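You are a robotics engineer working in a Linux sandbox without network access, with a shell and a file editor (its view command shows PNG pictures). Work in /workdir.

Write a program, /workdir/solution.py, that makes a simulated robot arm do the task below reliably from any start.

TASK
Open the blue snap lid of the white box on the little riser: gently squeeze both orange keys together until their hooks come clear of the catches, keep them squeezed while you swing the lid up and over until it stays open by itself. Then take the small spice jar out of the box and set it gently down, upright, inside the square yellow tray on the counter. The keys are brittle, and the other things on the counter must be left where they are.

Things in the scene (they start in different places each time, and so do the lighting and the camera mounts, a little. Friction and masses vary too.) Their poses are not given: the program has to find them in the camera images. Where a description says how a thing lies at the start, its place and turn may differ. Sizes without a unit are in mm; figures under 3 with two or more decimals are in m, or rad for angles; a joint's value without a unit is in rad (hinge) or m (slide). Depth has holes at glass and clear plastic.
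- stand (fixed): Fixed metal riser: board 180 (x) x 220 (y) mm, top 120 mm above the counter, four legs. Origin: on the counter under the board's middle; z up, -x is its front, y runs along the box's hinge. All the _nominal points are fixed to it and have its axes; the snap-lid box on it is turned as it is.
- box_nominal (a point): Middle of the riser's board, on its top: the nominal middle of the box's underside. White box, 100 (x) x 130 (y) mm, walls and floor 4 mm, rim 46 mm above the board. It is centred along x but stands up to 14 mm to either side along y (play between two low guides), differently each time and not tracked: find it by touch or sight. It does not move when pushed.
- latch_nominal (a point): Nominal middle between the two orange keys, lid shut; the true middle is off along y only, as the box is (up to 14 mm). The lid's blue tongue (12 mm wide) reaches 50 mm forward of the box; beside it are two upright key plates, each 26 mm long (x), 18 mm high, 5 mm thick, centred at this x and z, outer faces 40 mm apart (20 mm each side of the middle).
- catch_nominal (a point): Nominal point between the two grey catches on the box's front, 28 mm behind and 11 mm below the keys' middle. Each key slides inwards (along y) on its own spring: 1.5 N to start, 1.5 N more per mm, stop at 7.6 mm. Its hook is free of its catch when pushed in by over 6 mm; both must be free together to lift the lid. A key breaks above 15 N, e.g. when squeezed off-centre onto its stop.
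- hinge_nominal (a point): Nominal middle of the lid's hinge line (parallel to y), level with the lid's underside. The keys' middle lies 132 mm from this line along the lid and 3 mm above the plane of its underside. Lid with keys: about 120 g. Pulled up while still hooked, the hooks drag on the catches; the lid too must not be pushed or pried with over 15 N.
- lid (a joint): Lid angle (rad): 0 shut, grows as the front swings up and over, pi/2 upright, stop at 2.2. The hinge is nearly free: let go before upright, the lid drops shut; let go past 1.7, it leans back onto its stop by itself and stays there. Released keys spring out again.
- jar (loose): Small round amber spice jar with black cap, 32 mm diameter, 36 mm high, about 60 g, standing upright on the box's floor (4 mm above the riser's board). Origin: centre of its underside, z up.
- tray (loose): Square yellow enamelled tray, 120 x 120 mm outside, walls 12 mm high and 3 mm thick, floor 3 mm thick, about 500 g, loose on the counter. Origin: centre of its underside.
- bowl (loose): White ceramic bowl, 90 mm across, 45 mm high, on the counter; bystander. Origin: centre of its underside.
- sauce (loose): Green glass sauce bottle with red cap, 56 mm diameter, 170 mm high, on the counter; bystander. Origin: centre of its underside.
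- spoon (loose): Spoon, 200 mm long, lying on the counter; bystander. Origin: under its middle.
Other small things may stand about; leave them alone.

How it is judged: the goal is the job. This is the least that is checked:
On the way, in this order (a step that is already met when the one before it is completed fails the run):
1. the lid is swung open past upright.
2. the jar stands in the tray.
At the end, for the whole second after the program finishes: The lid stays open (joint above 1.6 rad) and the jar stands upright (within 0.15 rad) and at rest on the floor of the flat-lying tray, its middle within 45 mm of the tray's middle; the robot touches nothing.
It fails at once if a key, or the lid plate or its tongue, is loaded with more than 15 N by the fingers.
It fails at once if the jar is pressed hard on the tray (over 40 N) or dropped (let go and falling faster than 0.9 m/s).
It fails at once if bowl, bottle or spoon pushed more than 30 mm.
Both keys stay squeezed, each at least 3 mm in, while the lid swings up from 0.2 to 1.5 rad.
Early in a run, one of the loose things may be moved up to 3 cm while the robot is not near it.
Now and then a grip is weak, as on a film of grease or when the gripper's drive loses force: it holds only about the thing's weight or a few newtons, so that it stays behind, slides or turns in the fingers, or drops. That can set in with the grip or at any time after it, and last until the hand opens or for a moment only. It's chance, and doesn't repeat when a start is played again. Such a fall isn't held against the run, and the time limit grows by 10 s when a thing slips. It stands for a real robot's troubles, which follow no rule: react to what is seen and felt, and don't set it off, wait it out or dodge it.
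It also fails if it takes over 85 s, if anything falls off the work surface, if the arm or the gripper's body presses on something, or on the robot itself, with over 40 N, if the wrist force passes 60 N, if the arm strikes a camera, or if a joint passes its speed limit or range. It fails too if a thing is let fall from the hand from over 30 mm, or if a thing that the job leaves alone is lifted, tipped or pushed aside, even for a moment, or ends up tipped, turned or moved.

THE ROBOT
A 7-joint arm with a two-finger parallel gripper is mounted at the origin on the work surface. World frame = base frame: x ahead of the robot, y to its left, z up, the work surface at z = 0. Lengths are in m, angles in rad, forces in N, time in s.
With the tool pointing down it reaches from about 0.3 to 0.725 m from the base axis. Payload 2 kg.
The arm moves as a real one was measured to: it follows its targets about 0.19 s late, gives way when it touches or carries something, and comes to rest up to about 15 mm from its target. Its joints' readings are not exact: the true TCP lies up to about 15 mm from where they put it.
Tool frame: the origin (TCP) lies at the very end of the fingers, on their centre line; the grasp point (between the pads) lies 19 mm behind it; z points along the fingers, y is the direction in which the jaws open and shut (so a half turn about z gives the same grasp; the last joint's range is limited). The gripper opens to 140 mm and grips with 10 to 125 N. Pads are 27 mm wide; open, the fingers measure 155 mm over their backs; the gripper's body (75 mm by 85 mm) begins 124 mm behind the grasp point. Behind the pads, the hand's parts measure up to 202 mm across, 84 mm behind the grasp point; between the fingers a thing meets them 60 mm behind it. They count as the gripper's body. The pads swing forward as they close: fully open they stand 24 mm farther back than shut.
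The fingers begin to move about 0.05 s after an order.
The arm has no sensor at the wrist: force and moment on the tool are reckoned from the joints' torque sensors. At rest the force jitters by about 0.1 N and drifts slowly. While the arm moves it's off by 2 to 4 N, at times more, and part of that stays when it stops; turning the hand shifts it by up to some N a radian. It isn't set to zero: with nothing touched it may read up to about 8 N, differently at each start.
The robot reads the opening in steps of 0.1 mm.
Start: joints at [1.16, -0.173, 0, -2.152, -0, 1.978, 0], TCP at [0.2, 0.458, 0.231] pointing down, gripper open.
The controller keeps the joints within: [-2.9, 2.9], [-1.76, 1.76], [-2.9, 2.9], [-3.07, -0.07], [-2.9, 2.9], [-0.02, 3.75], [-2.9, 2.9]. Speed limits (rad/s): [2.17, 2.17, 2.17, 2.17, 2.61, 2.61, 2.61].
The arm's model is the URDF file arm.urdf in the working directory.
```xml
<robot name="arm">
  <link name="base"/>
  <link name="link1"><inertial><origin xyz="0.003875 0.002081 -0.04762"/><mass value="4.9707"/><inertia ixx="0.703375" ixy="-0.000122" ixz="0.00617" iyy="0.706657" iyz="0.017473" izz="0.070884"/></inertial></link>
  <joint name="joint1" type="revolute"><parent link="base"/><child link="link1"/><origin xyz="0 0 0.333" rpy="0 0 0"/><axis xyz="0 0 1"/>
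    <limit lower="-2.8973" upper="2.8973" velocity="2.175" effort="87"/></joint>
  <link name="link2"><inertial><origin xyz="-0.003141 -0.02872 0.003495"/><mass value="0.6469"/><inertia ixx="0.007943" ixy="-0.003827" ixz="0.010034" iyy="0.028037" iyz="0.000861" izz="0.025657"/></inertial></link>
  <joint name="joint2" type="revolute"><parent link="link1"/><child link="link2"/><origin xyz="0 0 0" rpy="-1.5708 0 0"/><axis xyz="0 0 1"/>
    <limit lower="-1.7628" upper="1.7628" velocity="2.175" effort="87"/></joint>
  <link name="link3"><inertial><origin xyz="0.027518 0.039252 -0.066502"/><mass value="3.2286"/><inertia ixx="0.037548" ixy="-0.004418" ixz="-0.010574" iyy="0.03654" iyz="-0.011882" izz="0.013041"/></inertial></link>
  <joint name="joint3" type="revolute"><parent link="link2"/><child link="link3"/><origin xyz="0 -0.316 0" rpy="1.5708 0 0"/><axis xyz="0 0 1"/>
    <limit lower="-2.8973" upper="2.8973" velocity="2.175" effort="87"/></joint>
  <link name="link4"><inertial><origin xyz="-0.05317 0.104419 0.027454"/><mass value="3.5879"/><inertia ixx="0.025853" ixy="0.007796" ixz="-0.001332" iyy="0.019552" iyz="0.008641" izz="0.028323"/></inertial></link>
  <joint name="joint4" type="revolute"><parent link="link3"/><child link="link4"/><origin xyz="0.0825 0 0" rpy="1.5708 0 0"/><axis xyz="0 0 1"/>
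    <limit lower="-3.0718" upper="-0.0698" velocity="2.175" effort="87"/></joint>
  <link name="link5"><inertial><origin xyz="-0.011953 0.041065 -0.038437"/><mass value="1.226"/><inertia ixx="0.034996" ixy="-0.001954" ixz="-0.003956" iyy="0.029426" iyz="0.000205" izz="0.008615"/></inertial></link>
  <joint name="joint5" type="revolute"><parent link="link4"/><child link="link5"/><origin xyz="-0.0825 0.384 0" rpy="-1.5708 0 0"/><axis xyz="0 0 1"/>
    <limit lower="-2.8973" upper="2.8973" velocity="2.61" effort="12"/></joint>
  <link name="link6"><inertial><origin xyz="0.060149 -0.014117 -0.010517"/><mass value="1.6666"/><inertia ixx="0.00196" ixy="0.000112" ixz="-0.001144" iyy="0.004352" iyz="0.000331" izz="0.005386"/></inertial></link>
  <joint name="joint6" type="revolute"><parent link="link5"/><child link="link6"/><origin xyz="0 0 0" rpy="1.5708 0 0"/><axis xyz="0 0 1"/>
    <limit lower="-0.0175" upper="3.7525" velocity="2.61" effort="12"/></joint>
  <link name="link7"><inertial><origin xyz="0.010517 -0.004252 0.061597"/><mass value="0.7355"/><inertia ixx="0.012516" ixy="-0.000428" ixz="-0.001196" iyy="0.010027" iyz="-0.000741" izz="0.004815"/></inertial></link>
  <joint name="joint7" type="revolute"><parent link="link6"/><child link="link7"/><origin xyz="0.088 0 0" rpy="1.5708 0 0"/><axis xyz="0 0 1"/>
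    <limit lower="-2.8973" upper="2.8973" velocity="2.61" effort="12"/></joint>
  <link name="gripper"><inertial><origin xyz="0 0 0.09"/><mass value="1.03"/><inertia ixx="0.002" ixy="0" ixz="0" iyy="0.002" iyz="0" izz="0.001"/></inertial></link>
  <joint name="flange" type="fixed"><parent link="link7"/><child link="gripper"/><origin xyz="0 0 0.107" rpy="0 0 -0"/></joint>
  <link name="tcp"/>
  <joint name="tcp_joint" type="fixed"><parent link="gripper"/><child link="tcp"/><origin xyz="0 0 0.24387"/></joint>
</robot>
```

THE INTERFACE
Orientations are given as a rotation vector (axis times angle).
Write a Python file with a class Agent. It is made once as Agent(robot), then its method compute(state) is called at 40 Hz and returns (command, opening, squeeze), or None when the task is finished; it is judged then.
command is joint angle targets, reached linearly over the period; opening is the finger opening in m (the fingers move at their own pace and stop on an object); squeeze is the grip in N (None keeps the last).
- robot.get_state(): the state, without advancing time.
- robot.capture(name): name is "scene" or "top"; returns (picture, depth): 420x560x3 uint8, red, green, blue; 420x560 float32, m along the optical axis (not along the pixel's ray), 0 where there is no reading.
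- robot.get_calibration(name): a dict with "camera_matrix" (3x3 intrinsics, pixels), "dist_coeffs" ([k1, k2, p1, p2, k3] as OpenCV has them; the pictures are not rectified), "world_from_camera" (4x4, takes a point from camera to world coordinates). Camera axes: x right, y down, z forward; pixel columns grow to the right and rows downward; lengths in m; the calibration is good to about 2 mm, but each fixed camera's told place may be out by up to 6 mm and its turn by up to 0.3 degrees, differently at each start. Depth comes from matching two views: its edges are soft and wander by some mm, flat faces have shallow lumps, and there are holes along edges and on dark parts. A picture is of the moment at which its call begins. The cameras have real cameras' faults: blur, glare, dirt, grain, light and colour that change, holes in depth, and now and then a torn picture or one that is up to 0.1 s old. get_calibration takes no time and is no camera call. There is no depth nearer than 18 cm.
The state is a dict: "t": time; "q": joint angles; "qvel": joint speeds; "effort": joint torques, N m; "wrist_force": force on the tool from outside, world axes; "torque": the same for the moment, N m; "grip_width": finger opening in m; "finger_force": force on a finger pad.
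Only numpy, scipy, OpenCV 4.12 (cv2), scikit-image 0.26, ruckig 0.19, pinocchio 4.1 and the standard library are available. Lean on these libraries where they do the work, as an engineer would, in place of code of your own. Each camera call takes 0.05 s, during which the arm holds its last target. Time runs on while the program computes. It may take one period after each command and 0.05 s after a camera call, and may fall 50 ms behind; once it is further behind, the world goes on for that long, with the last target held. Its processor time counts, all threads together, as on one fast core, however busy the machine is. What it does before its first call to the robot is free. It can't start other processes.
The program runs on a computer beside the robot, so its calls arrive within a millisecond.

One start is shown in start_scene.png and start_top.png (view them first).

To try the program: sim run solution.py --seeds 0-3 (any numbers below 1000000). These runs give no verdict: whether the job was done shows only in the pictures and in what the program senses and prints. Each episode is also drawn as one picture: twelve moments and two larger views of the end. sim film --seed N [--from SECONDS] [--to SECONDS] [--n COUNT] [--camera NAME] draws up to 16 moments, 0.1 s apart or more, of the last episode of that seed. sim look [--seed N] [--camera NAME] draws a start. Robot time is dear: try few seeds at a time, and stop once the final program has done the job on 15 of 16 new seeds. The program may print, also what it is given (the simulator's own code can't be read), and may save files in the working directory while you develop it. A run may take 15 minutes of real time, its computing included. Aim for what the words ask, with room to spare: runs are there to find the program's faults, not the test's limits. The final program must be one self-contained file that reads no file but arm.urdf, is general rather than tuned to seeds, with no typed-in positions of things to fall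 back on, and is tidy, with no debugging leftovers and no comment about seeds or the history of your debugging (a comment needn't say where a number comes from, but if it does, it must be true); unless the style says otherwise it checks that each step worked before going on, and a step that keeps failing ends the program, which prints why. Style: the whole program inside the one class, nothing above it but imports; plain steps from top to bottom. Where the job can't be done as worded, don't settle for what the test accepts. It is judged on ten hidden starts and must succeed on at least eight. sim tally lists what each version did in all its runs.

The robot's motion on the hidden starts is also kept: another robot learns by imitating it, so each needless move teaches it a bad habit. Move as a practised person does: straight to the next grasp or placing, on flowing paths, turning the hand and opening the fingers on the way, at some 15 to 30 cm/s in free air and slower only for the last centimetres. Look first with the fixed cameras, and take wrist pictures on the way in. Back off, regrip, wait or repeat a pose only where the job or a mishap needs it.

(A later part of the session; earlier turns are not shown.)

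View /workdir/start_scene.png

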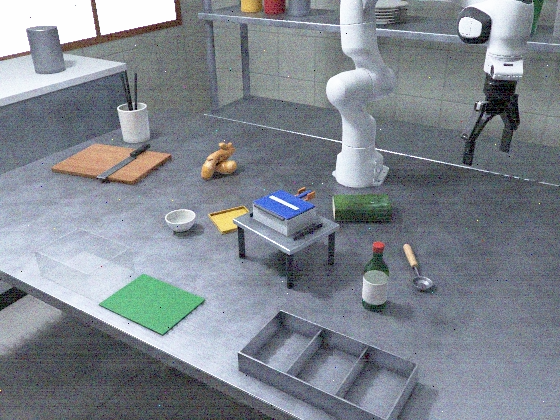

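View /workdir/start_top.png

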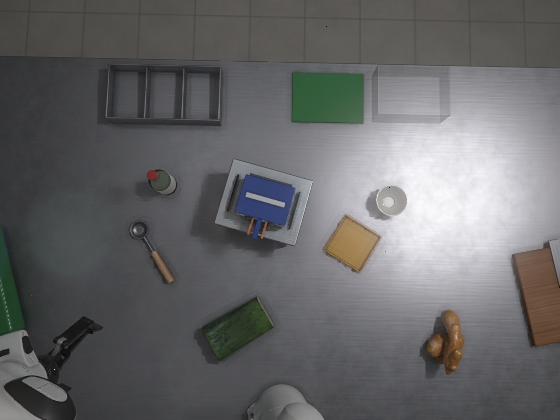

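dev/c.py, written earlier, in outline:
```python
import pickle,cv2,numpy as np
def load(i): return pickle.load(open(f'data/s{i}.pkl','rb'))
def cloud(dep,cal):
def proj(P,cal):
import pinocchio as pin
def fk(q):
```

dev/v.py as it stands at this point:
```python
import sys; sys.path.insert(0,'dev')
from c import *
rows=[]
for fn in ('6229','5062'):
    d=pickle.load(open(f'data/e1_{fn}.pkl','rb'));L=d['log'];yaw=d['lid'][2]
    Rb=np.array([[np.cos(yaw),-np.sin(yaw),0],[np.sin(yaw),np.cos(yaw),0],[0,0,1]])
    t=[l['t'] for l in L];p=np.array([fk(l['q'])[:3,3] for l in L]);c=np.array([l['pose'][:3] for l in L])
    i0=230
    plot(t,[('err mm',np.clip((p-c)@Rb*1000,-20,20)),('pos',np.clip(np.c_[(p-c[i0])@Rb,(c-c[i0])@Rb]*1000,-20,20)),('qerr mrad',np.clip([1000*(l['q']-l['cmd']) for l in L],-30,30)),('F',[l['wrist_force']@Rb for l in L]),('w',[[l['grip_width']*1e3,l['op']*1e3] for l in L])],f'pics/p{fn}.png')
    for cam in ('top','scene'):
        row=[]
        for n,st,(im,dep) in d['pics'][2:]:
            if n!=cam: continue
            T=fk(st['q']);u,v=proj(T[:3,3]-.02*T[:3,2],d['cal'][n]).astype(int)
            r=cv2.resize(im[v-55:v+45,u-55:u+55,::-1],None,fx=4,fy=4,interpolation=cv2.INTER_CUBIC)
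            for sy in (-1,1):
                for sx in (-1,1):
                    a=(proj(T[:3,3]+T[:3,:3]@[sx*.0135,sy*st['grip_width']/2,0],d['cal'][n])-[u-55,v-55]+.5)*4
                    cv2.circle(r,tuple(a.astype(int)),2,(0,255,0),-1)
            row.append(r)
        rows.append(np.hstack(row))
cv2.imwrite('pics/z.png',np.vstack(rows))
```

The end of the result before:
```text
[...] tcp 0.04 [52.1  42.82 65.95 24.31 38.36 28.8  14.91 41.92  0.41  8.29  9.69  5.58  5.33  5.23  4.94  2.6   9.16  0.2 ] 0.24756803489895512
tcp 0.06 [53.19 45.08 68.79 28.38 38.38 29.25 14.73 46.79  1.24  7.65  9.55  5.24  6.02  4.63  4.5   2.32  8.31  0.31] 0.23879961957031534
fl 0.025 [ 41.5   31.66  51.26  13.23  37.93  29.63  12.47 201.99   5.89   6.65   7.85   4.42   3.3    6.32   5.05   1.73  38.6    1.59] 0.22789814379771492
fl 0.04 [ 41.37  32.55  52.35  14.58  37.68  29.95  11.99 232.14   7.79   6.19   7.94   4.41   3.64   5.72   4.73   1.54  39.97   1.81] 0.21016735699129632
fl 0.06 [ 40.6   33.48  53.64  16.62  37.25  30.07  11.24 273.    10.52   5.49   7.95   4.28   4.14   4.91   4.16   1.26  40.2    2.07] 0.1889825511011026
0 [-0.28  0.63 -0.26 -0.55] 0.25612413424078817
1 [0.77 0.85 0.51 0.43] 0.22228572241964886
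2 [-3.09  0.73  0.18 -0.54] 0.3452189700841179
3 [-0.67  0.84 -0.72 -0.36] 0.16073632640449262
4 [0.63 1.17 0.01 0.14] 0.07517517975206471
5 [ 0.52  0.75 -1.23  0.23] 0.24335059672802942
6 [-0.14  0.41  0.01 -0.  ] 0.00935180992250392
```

```bash
cd /workdir; cat > dev/arm.py <<'E'
import sys; sys.path.insert(0,'dev')
from c import *
from c import _m
class Arm:
    Kq=np.array([40,30,50,25,35,25,10.]);Dq=np.array([4,6,5,5,3,2,1.]);Kx=np.array([400]*3+[15]*3);Dx=np.array([37]*3+[2]*3)
    f=np.array([.65,1,.7,.75,1.1,.7,.4]);bias=np.array([0,-.6,0,-.4,0,0,0])
    def __init__(s,q,delay=.07):
        s.q=q.copy();s.v=np.zeros(7);s.D=_m.createData();s.h=[q.copy()]*int(delay/.0025);s.u=q.copy();s.fr=np.zeros(7);s.F=np.zeros(3);s.ext=None
    def step(s,u):
        dt=.0025
        for k in range(10):
            s.h.append(s.u+(u-s.u)*(k+1)/10);ud=s.h.pop(0)
            J=pin.computeFrameJacobian(_m,s.D,s.q,_m.getFrameId('gripper'),pin.LOCAL_WORLD_ALIGNED)
            K=np.diag(s.Kq)+J.T*s.Kx@J;Dm=np.diag(s.Dq)+J.T*s.Dx@J
            M=pin.crba(_m,s.D,s.q);M=np.triu(M)+np.triu(M,1).T+.1*np.eye(7)
            tau=K@(ud-s.q)+s.bias
            if s.ext:
                Jt=pin.computeFrameJacobian(_m,s.D,s.q,_m.getFrameId('tcp'),pin.LOCAL_WORLD_ALIGNED)[:3]
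                s.F=s.ext(fk(s.q),Jt@s.v);tau=tau+Jt.T@s.F
            A=np.linalg.inv(M+dt*Dm);v=A@(M@s.v+dt*(tau+s.fr))
            for it in range(3):
                for j in range(7):
                    n=np.clip(s.fr[j]-v[j]/A[j,j]/dt,-s.f[j],s.f[j]);v+=A[:,j]*dt*(n-s.fr[j]);s.fr[j]=n
            s.v=v;s.q=s.q+dt*v
        s.u=u.copy()
if __name__=='__main__':
    d=pickle.load(open(f'data/e1_6229.pkl','rb'));L=d['log']
    U=np.array([l['cmd'] for l in L]);Q=np.array([l['q'] for l in L]);P=np.array([fk(q)[:3,3] for q in Q])
    for dl in (.02,.05,.08):
        a=Arm(U[0],dl);X=[]
        for u in U: X.append(fk(a.q)[:3,3]);a.step(u)
        print(dl,np.std((X-P),0)*1e3)
    PU=np.array([fk(q)[:3,3] for q in U]);S=[]
    lead=np.array([.12,.2,.1,.2,.14,.15,.14]);band=np.array([12,18,10,16,27,22,26])*1e-3
    for kp,ki,kl,kb,n in ((0,0,0,0,8),(.5,3,0,0,8),(1,4,0,0,8),(1,4,1,0,3),(1,4,1,.7,3),(.7,3,0,.7,8),(1.5,6,.5,0,5)):
        a=Arm(U[0],.05);X=[];I=np.zeros(7);E=[]
        for i,u in enumerate(U):
            r=U[max(0,i-n)];e=r-a.q;I+=ki*e*.025;v=(u-U[max(0,i-1)])*40
            E.append((fk(a.q)[:3,3]-PU[max(0,i-n)])*1e3)
            a.step(u+kp*e+I+kl*lead*v+kb*band*np.tanh(v/.02))
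        S.append((str((kp,ki,kl,kb,n)),E))
    plot(np.arange(len(U))*.025,S,'pics/p.png',H=170)
E
OMP_NUM_THREADS=1 python3 dev/arm.py
```

View /workdir/pics/p.png

```text
0.02 [2.89 4.82 1.87]
0.05 [1.55 2.98 1.42]
0.08 [1.64 1.35 1.17]
```

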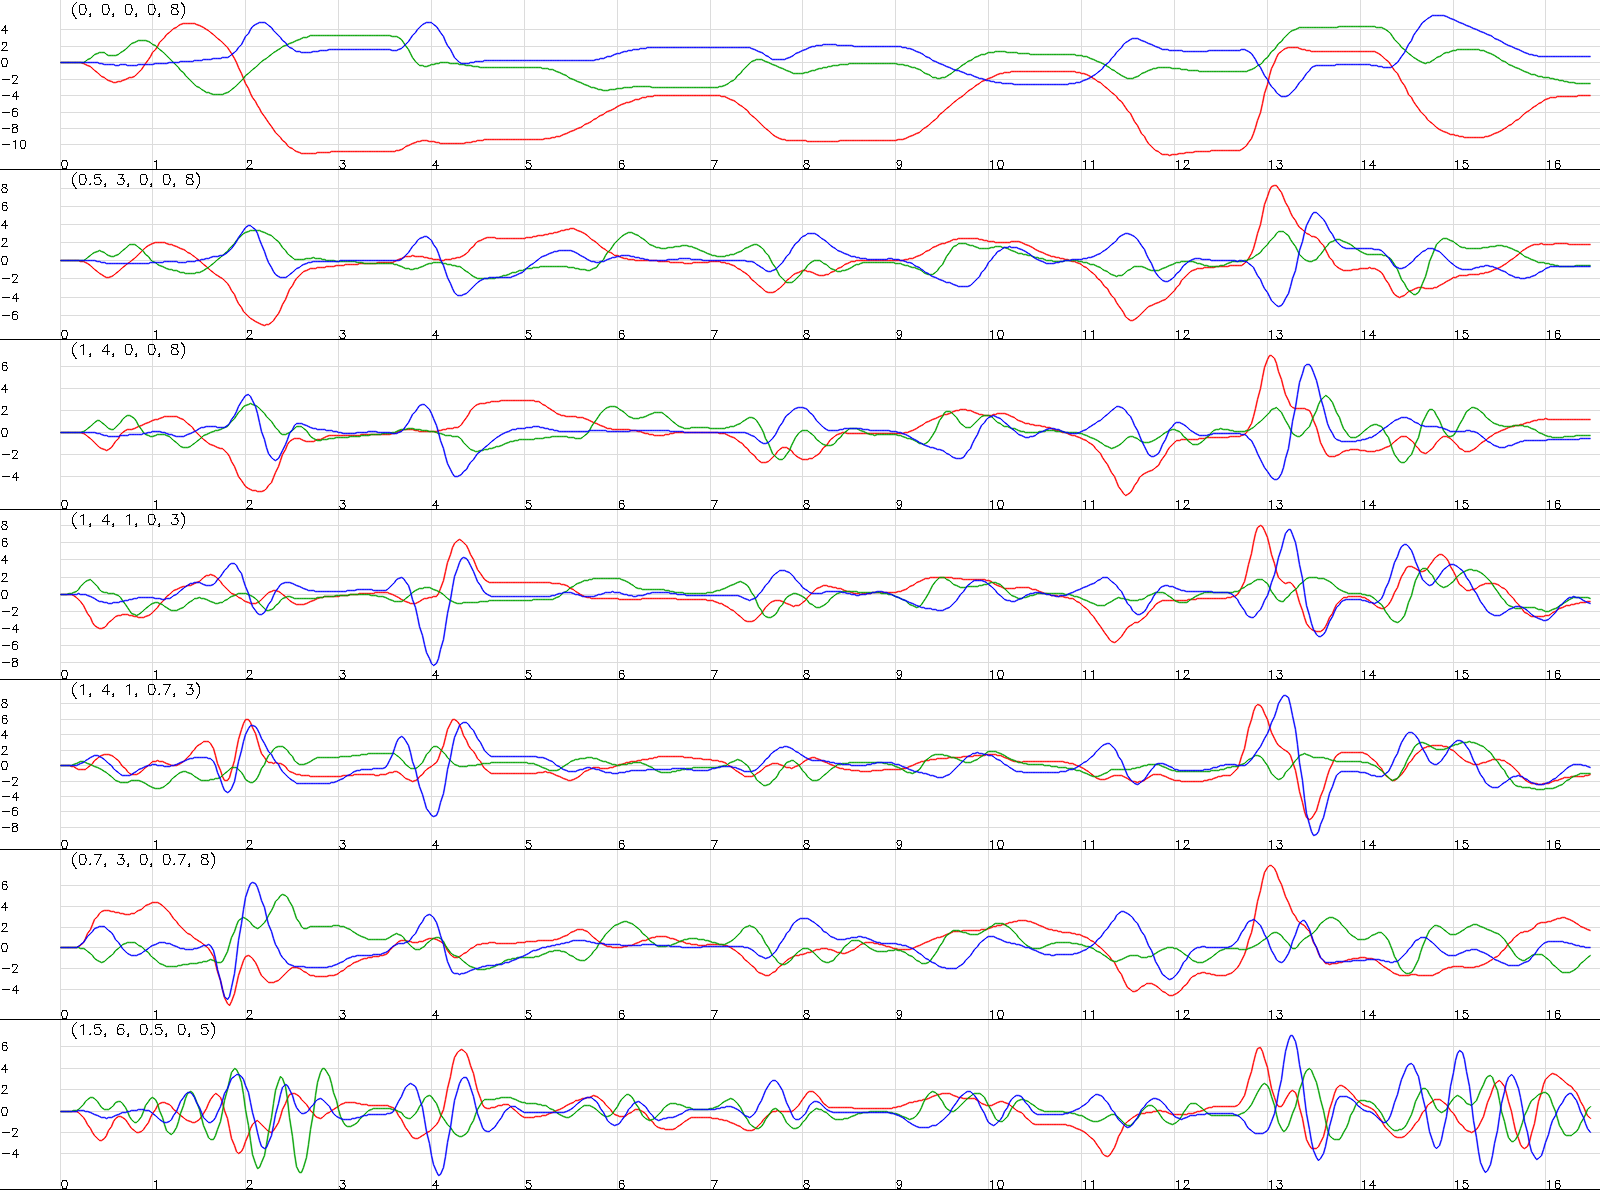

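```bash
cd /workdir; cat > solution.py <<'E'
from collections import deque

import cv2
import numpy as np
import pinocchio as pin
from scipy import ndimage
from scipy.spatial.transform import Rotation


class Agent:
    """Unlatch and open the snap lid, then move the spice jar to the yellow tray.

    A hand pose is (x, y, z, yaw, tilt): tilt 0 points down, and a positive tilt
    points the fingers forward along the yaw. The box frame has its origin on the
    counter under the middle of the box, and the riser's axes.
    """

    DT = 0.025
    LAG_TICKS = 8
    ZOOM = 3

    FLOOR_Z, RIM_Z, LID_Z = 0.124, 0.166, 0.172
    HINGE = np.array([0.050, 0.0, 0.166])
    KEYS = np.array([-0.082, 0.0, 0.169])
    JAR_RADIUS, JAR_HEIGHT = 0.016, 0.036

    KEY_TILT = 0.49
    KEY_DEPTH = 0.012
    OPEN_ANGLE = 2.0

    def __init__(self, robot):
        cv2.setNumThreads(1)
        self.model = pin.buildModelFromUrdf("arm.urdf")
        self.data = self.model.createData()
        self.tcp = self.model.getFrameId("tcp")
        self.robot = robot
        self.cameras = {name: robot.get_calibration(name) for name in ("top", "scene")}
        self.state = robot.get_state()

        self.q_ref = np.array(self.state["q"], float)
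        self.q_past = deque([self.q_ref] * (self.LAG_TICKS + 1), maxlen=self.LAG_TICKS + 1)
        self.q_trim = np.zeros(7)
        hand = self.forward(self.q_ref)
        self.goal = np.r_[hand[:3, 3], np.arctan2(hand[1, 0], hand[0, 0]), 0.0]
        self.strokes = []
        self.hand_error = np.zeros(3)
        self.forces = deque(maxlen=6)
        self.force_zero = np.zeros(3)
        self.soft_axes = []
        self.opening, self.squeeze = self.state["grip_width"], 12.0
        self.opening_goal, self.opening_speed = self.opening, 0.1
        self.steps = self.job()

    def compute(self, state):
        self.state = state
        self.forces.append(np.array(state["wrist_force"]))
        try:
            next(self.steps)
        except StopIteration:
            return None
        except RuntimeError as reason:
            print("Stopped:", reason)
            return None
        step = self.opening_speed * self.DT
        self.opening += np.clip(self.opening_goal - self.opening, -step, step)
        return self.joint_targets(), self.opening, self.squeeze

    # ---------------------------------------------------------------- the job

    def job(self):
        self.survey()
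        yield from self.reach_keys()
        yield from self.squeeze_keys()
        yield from self.swing_lid()
        self.fingers(0.06, 0.06)
        yield from self.wait(0.5)
        self.move(self.pose_at(np.array([-0.07, 0, 0.25]), self.KEY_TILT), 0.15)
        yield from self.arrive()
        self.look("top"); self.look("scene")
        yield from self.wait(0.3)

    def survey(self):
        self.backdrop = {}
        for name in self.cameras:
            picture, depth = self.look(name, 3)
            self.backdrop[name] = picture
            if name == "top":
                self.level_camera(depth)
                self.box = self.find_box(picture, depth)
                self.tray = self.find_tray(picture, depth)
            else:
                self.align_scene_camera(picture)
        self.box_yaw = np.arctan2(self.box[1, 0], self.box[0, 0])

    def reach_keys(self):
        self.fingers(0.075, 0.04)
        self.move(self.pose_at(self.KEYS, self.KEY_TILT, -0.045))
        yield from self.arrive(0.2)
        self.locate_hand()
        self.fingers(0.052, 0.03)
        self.move(self.pose_at(self.KEYS, self.KEY_TILT, self.KEY_DEPTH), 0.06)
        yield from self.arrive(0.4)

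    def squeeze_keys(self):
        self.zero_force()
        self.soft_axes = list(self.box[:3, :3].T)
        self.squeeze = 12.5
        self.fingers(0.030, 0.012)
        yield from self.wait(2.3)
        self.fingers(0.022, 0.006)
        yield from self.wait(2.0)
        self.look("top"); self.look("scene")

    def swing_lid(self):
        n = int(5.0 / self.DT)
        for i in range(1, n + 1):
            angle = self.OPEN_ANGLE * self.ease(i / n)
            keys = self.HINGE + Rotation.from_euler("y", angle).apply(self.KEYS - self.HINGE)
            self.goal = self.pose_at(keys, self.KEY_TILT, self.KEY_DEPTH) - np.r_[self.hand_error, 0, 0]
            now = self.lid_angle()
            self.soft_axes = [self.box[:3, 1], self.box[:3, :3] @ [-np.cos(now), 0, np.sin(now)]]
            if now > 0.25:
                self.fingers(0.029, 0.01)
            if np.linalg.norm(self.force()) > 10:
                raise RuntimeError("the lid resists")
            yield
        yield from self.wait(0.2)
        self.soft_axes = []

    def lid_angle(self):
        hand = self.hand()
        arm = self.to_box(hand[:3, 3] - self.KEY_DEPTH * hand[:3, 2]) - self.HINGE
        return np.arctan2(arm[2], -arm[0])

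    # ----------------------------------------------------------------- motion

    def forward(self, q):
        pin.framesForwardKinematics(self.model, self.data, np.asarray(q, float))
        return self.data.oMf[self.tcp].homogeneous

    def jacobian(self, q):
        return pin.computeFrameJacobian(self.model, self.data, q, self.tcp, pin.LOCAL_WORLD_ALIGNED)

    def hand(self):
        """Where the tool frame really is, as the cameras have corrected it."""
        hand = self.forward(self.state["q"])
        hand[:3, 3] += self.hand_error
        return hand

    @staticmethod
    def attitude(yaw, tilt):
        return Rotation.from_euler("ZY", [yaw, -tilt]).as_matrix() * [1, -1, -1]

    @staticmethod
    def ease(x):
        return x ** 3 * (10 - 15 * x + 6 * x * x)

    @staticmethod
    def transform(frame, points):
        return np.asarray(points) @ frame[:3, :3].T + frame[:3, 3]

    def to_box(self, point):
        return (point - self.box[:3, 3]) @ self.box[:3, :3]

    def pose_at(self, point, tilt, depth=0.0):
        """Hand square to the box, its finger ends `depth` past a point of the box frame."""
        tip = self.transform(self.box, point) + depth * self.attitude(self.box_yaw, tilt)[:, 2]
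        return np.r_[tip, self.box_yaw, tilt]

    def move(self, pose, speed=0.19):
        """Begin a minimum-jerk stroke. It adds to those under way, so they blend."""
        change = pose - np.r_[self.hand_error, 0, 0] - self.goal
        seconds = max(np.linalg.norm(change[:3]) / speed, np.abs(change[3:]).max() / 0.8, 0.5)
        self.goal = self.goal + change
        self.strokes.append({"change": change, "ticks": round(seconds / self.DT), "done": 0})

    def fingers(self, opening, speed):
        self.opening_goal, self.opening_speed = opening, speed

    def wait(self, seconds):
        for _ in range(round(seconds / self.DT)):
            yield

    def arrive(self, settle=0.0):
        while self.strokes:
            yield
        yield from self.wait(settle)

    def zero_force(self):
        self.force_zero = np.mean(self.forces, axis=0)

    def force(self):
        return np.mean(list(self.forces)[-2:], axis=0) - self.force_zero

    def joint_targets(self):
        """Advance the reference, and trim the targets against friction and sag.

        Along the soft axes the trim drives the force to zero instead of the position error.
        """
        pose = self.goal.copy()
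        for stroke in self.strokes:
            stroke["done"] += 1
            pose -= stroke["change"] * (1 - self.ease(stroke["done"] / stroke["ticks"]))
        self.strokes = [s for s in self.strokes if s["done"] < s["ticks"]]

        attitude = self.attitude(*pose[3:])
        for _ in range(3):
            hand, jac = self.forward(self.q_ref), self.jacobian(self.q_ref)
            miss = np.r_[pose[:3] - hand[:3, 3], pin.log3(attitude @ hand[:3, :3].T)]
            self.q_ref = self.q_ref + jac.T @ np.linalg.solve(jac @ jac.T + 1e-4 * np.eye(6), miss)
        self.q_past.append(self.q_ref)

        error = self.q_past[0] - self.state["q"]
        for axis in self.soft_axes:
            give = 0.0012 * self.force() - jac[:3] @ error
            shift = np.r_[axis * (axis @ give), 0, 0, 0]
            error = error + jac.T @ np.linalg.solve(jac @ jac.T + 1e-4 * np.eye(6), shift)
        self.q_trim = np.clip(self.q_trim + 3.0 * self.DT * error, -0.1, 0.1)
        targets = self.q_ref + 0.5 * error + self.q_trim
        return np.clip(targets, self.model.lowerPositionLimit + 0.02, self.model.upperPositionLimit - 0.02)

    # ----------------------------------------------------------------- vision

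    def look(self, name, count=1):
        """A picture and its depth; the median of three rejects grain and a torn frame."""
        shots = [self.robot.capture(name) for _ in range(count)]
        if count == 1:
            return shots[0][0].astype(np.float32), shots[0][1]
        picture, depth = (np.maximum(np.minimum(a, b), np.minimum(np.maximum(a, b), c))
                          for a, b, c in zip(*shots))
        return picture.astype(np.float32), depth

    def project(self, name, points):
        camera = self.cameras[name]
        local = self.transform(np.linalg.inv(camera["world_from_camera"]), points).reshape(-1, 3)
        pixels, _ = cv2.projectPoints(local, np.zeros(3), np.zeros(3),
                                      camera["camera_matrix"], camera["dist_coeffs"])
        return pixels.reshape(np.shape(points)[:-1] + (2,))

    def rays(self, name, pixels):
        camera = self.cameras[name]
        flat = cv2.undistortPoints(np.asarray(pixels, np.float32).reshape(-1, 1, 2),
                                   camera["camera_matrix"], camera["dist_coeffs"])[:, 0]
        frame = camera["world_from_camera"]
        return frame[:3, 3], np.c_[flat, np.ones(len(flat))] @ frame[:3, :3].T

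    def on_plane(self, name, pixels, z):
        origin, rays = self.rays(name, pixels)
        return origin + rays * (z - origin[2]) / rays[:, 2:]

    def points(self, name, mask, depth):
        v, u = np.nonzero(mask & (depth > 0))
        if len(v) == 0:
            return np.zeros((0, 3))
        origin, rays = self.rays(name, np.c_[u, v])
        return origin + rays * depth[v, u, None]

    def level_camera(self, depth):
        """Shift the top camera's told height so that the counter lies at z = 0."""
        sparse = np.zeros(depth.shape, bool)
        sparse[::5, ::5] = True
        z = self.points("top", sparse, depth)[:, 2]
        self.cameras["top"]["world_from_camera"][2, 3] -= np.median(z[np.abs(z) < 0.015])

    @staticmethod
    def log_colours(picture):
        """Log red, green and blue, balanced so that the grey counter is neutral."""
        logs = np.log(picture + 12)
        sample = logs[::6, ::6].reshape(-1, 3)
        return np.moveaxis(logs - np.median(sample - sample[:, 1:2], axis=0), -1, 0)

    def patches(self, mask, least):
        """The connected parts of a mask that have at least so many pixels."""
        count, labels, stats, _ = cv2.connectedComponentsWithStats(mask.astype(np.uint8))
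        return [labels == i for i in range(1, count) if stats[i, cv2.CC_STAT_AREA] >= least]

    def outline(self, mask, z):
        """Middle, sides and turn of the least rectangle round a patch lying at height z."""
        flat = self.on_plane("top", np.argwhere(mask)[:, ::-1], z)[:, :2]
        middle, sides, turn = cv2.minAreaRect((1000 * flat).astype(np.float32))
        return np.array(middle) / 1000, np.array(sides) / 1000, np.radians(turn)

    @staticmethod
    def block(x, y, z):
        return np.array([[a, b, c] for a in x for b in y for c in z])

    def draw(self, name, parts, middle, half):
        """Paint convex parts (corners, shade) as a camera sees them, in a zoomed square window."""
        canvas = np.zeros((2 * half * self.ZOOM,) * 2, np.uint8) + 128
        for corners, shade in parts:
            pixels = (self.project(name, corners) - middle + half + 0.5) * self.ZOOM - 0.5
            hull = cv2.convexHull(np.round(16 * pixels).astype(np.int32))
            cv2.fillConvexPoly(canvas, hull, 128 + 127 * shade, cv2.LINE_8, 4)
        return cv2.GaussianBlur((canvas - np.float32(128)) / 127, (0, 0), 0.6 * self.ZOOM)

    def window(self, image, middle, half):
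        part = cv2.getRectSubPix(image, (2 * half, 2 * half), tuple(float(c) - 0.5 for c in middle))
        return cv2.resize(part, None, fx=self.ZOOM, fy=self.ZOOM, interpolation=cv2.INTER_LINEAR)

    def match_lid(self, name, blueness, box, reach):
        """Slide a drawing of the shut lid over a picture; give the best score and its pixel shift."""
        parts = [(self.block((-0.05, 0.05), (-0.065, 0.065), (self.RIM_Z, self.LID_Z)), 1),
                 (self.block((-0.10, -0.05), (-0.006, 0.006), (self.RIM_Z, self.LID_Z)), 1),
                 (self.block((-0.006, 0.006), (-0.05, 0.05), (self.LID_Z,)), 0)]
        parts += [(self.block((-0.095, -0.069), (s * 0.015, s * 0.02), (0.160, 0.178)), -1) for s in (-1, 1)]
        middle = self.project(name, self.transform(box, [-0.02, 0, self.LID_Z])).round()
        drawing = self.draw(name, [(self.transform(box, c), shade) for c, shade in parts], middle, 44)
        seen = self.window(blueness, middle, 44 + reach)
        seen, drawing = (a - cv2.blur(a, (9 * self.ZOOM,) * 2) for a in (seen, drawing))
        scores = cv2.matchTemplate(seen, drawing, cv2.TM_CCOEFF_NORMED)
        _, score, _, place = cv2.minMaxLoc(scores)
        return score, np.array(place) / self.ZOOM - reach

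    def find_box(self, picture, depth):
        red, _, blue = self.log_colours(picture)
        blueness = blue - red
        lids = [m for m in self.patches(cv2.medianBlur(blueness, 3) > 0.22, 150)
                if (depth[m] > 0).any() and abs(np.median(self.points("top", m, depth)[:, 2]) - self.LID_Z) < 0.02]
        if not lids:
            raise RuntimeError("the blue lid is not to be seen")
        middle = self.on_plane("top", np.argwhere(np.any(lids, axis=0))[:, ::-1], self.LID_Z).mean(axis=0)
        yaw = 0.0
        for turns, reach in ((np.linspace(-1.2, 1.2, 17), 12), (np.linspace(-0.1, 0.1, 9), 3),
                             (np.linspace(-0.02, 0.02, 9), 2)):
            fits = [self.match_lid("top", blueness, self.box_frame(middle, yaw + t), reach) for t in turns]
            best = np.argmax([score for score, _ in fits])
            score, shift = fits[best]
            yaw += turns[best]
            middle = self.on_plane("top", self.project("top", middle) + shift, self.LID_Z)[0]
        if score < 0.5:
            raise RuntimeError("the blue thing seen does not match the shut lid")
        return self.box_frame(middle, yaw)

    @staticmethod
    def box_frame(middle, yaw):
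        return pin.SE3(Rotation.from_euler("z", yaw).as_matrix(), np.r_[middle[:2], 0.0]).homogeneous

    def align_scene_camera(self, picture):
        """Make the scene camera agree with the top camera on where the lid is."""
        red, _, blue = self.log_colours(picture)
        score, shift = self.match_lid("scene", blue - red, self.box, 12)
        if score > 0.3:
            self.cameras["scene"]["camera_matrix"][:2, 2] += shift

    def find_tray(self, picture, depth):
        red, green, blue = self.log_colours(picture)
        yellow = cv2.medianBlur(np.minimum(red - 0.1, green) - blue, 5) > 0.25
        best, least = None, 0.04
        for mask in self.patches(yellow, 500):
            middle, sides, _ = self.outline(mask, 0.008)
            heights = self.points("top", mask, depth)[:, 2]
            misfit = np.abs(sides - 0.12).sum()
            if misfit < least and len(heights) and np.median(heights) < 0.018:
                best, least = middle, misfit
        return best

    def finger_parts(self, width):
        """Corners of the pads and finger links, in the tool frame."""
        end = -0.1 * (1 - np.sqrt(1 - (width / 0.2 - 0.049) ** 2))
        parts = []
        for side in (-1, 1):
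            def slab(half_x, y0, y1, z):
                return self.block((-half_x, half_x), (side * y0, side * y1), z)
            y = width / 2
            parts += [slab(0.0135, y, y + 0.0075, (end, end - 0.066)),
                      slab(0.008, y + 0.007, y + 0.013, (end - 0.033, end - 0.075)),
                      np.r_[slab(0.0175, y + 0.001, y + 0.012, (end - 0.068,)), slab(0.0175, 0.008, 0.019, (-0.168,))],
                      np.r_[slab(0.0135, y + 0.019, y + 0.031, (end - 0.072,)),
                            slab(0.0135, 0.048 + 0.12 * y, 0.060 + 0.12 * y, (-0.160,))]]
        return parts

    def locate_hand(self):
        """Fit the black fingers' silhouette in both cameras to learn the joints' error at the tool."""
        hand = self.forward(self.state["q"])
        parts = [(self.transform(hand, c), 1) for c in self.finger_parts(self.state["grip_width"])]
        pads = hand[:3, 3] - 0.03 * hand[:3, 2]
        errors = np.mgrid[-24:25:1.5, -24:25:1.5, -24:25:1.5].reshape(3, -1).T / 1000
        total, reach = 0.0, 14
        for name, half in (("top", 24), ("scene", 28)):
            picture, _ = self.look(name)
            grey, empty = (cv2.cvtColor(p, cv2.COLOR_RGB2GRAY) for p in (picture, self.backdrop[name]))
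            empty *= np.median((grey[::6, ::6] + 1) / (empty[::6, ::6] + 1))
            middle = self.project(name, pads).round()
            grey, empty = (self.window(a, middle, half + reach) for a in (grey, empty))
            black = np.percentile(grey[::3, ::3], 3)
            darkness = np.clip((black + 0.5 * (empty - black) - grey) / np.maximum(empty - black, 30), -0.4, 0.4)
            scores = cv2.matchTemplate(darkness, self.draw(name, parts, middle, half), cv2.TM_CCORR)
            slope = (self.project(name, pads + 0.01 * np.eye(3)) - self.project(name, pads)) / 0.01
            places = (errors @ slope + reach) * self.ZOOM
            total = total + ndimage.map_coordinates(scores, places.T[::-1], order=1, mode="nearest")
        self.hand_error = errors[np.argmax(total)]
E
cat > dev/off.py <<'E'
import sys,time,copy; sys.path[:0]=['dev','.']
from c import *
from solution import Agent
class Fake:
    def __init__(s,cal,st): s.cal=copy.deepcopy(cal);s.st=st;s.p={}
    def get_calibration(s,n): return s.cal[n]
    def get_state(s): return s.st
    def capture(s,n):
        x=s.p[n].pop(0);s.p[n].append(x);return x
def overlay(a,n,im,parts,mid,h=45):
    r=cv2.resize(cv2.getRectSubPix(im,(2*h,2*h),tuple(float(c)-.5 for c in mid)),None,fx=4,fy=4,interpolation=cv2.INTER_CUBIC)
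    r=(255*(r/255.)**.7).astype(np.uint8)[...,::-1].copy()
    for c in parts:
        p=(a.project(n,c)-mid+h+.5)*4-.5;cv2.polylines(r,[cv2.convexHull(np.round(p*16).astype(np.int32))],True,(0,255,0),1,cv2.LINE_AA,4)
    return r
if __name__=='__main__':
  out=[]
  for i in range(6):
    d=load(i);f=Fake({n:d[n+'_cal'] for n in ('top','scene')},d['st']);f.p={n:d[n] for n in ('top','scene')}
    a=Agent(f);t=time.process_time();a.survey();print(i,a.box[:2,3]*1e3,np.degrees(a.box_yaw),a.tray,a.cameras['scene']['camera_matrix'][:2,2],time.process_time()-t)
    for n in ('top','scene'):
        r,_,b=a.log_colours(a.backdrop[n]);print('   ',a.match_lid(n,b-r,a.box,2))
  for fn in ('6229','5062'):
    d=pickle.load(open(f'data/e1_{fn}.pkl','rb'));P=d['pics'];f=Fake(d['cal'],P[0][1]);f.p={p[0]:[p[2]] for p in P[:2]}
    a=Agent(f);a.survey()
    for cam in (0,1):
      row=[]
      for k in (2,4,6,8):
        f.p={p[0]:[p[2]] for p in P[k:k+2]};a.state=P[k][1];t=time.process_time();a.locate_hand();print(fn,k,a.hand_error*1e3,time.process_time()-t)
        n,_,(im,_)=P[k+cam];H=a.hand()
        row.append(overlay(a,n,im,[a.transform(H,c) for c in a.finger_parts(a.state['grip_width'])],a.project(n,H[:3,3]-.03*H[:3,2]).round()))
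      out.append(np.hstack(row))
  cv2.imwrite('pics/z.png',np.vstack(out))
E
OMP_NUM_THREADS=1 python3 dev/off.py
```

View /workdir/pics/z.png

```text
0 [579.1   45.31] -21.77239621497128 [ 0.64 -0.32] [279.17 207.5 ] 0.140143138
    (0.8201693892478943, array([0., 0.]))
    (0.7367074489593506, array([0., 0.]))
1 [625.43 185.67] 35.523383298111035 [ 0.46 -0.23] [275.83 211.5 ] 0.13335663899999994
    (0.8956015706062317, array([0., 0.]))
    (0.8379440307617188, array([0., 0.]))
2 [634.65 125.21] -16.04281826366305 [ 0.63 -0.25] [281.5  208.17] 0.13206647900000001
    (0.8813453316688538, array([0., 0.]))
    (0.7816314101219177, array([0., 0.]))
3 [639.5    1.17] 1.145915590261646 [ 0.4  -0.14] [279.83 209.83] 0.138502216
    (0.8704144358634949, array([0., 0.]))
    (0.7866811156272888, array([0., 0.]))
4 [575.7   36.48] -12.318592595312694 [ 0.51 -0.25] [276.83 207.17] 0.13944031699999992
    (0.9004880785942078, array([0., 0.]))
    (0.7451246380805969, array([0., 0.]))
5 [506.86  93.55] 3.724225668350352 [ 0.57 -0.36] [277.5  207.17] 0.15436578
    (0.8993926048278809, array([0., 0.]))
    (0.8322416543960571, array([0., 0.]))
6229 2 [-12.   6.  -3.] 0.007767316999999885
6229 4 [-9.   7.5 -3. ] 0.007473967000000137
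6229 6 [-13.5   4.5   7.5] 0.007406267000000133
6229 8 [-12.    4.5   7.5] 0.007362896999999924
6229 2 [-12.   6.  -3.] 0.007492367
6229 4 [-9.   7.5 -3. ] 0.007355757000000018
6229 6 [-13.5   4.5   7.5] 0.007946647000000029
6229 8 [-12.    4.5   7.5] 0.008075436999999797
5062 2 [-9.  -1.5  9. ] 0.009247486999999888
5062 4 [-9.  -1.5 13.5] 0.007652937000000026
5062 6 [-13.5   0.   22.5] 0.008547547000000044
5062 8 [-15.    1.5  24. ] 0.00822402599999994
5062 2 [-9.  -1.5  9. ] 0.007484017999999981
5062 4 [-9.  -1.5 13.5] 0.007857687000000002
5062 6 [-13.5   0.   22.5] 0.008549716999999957
5062 8 [-15.    1.5  24. ] 0.007626396999999896
```

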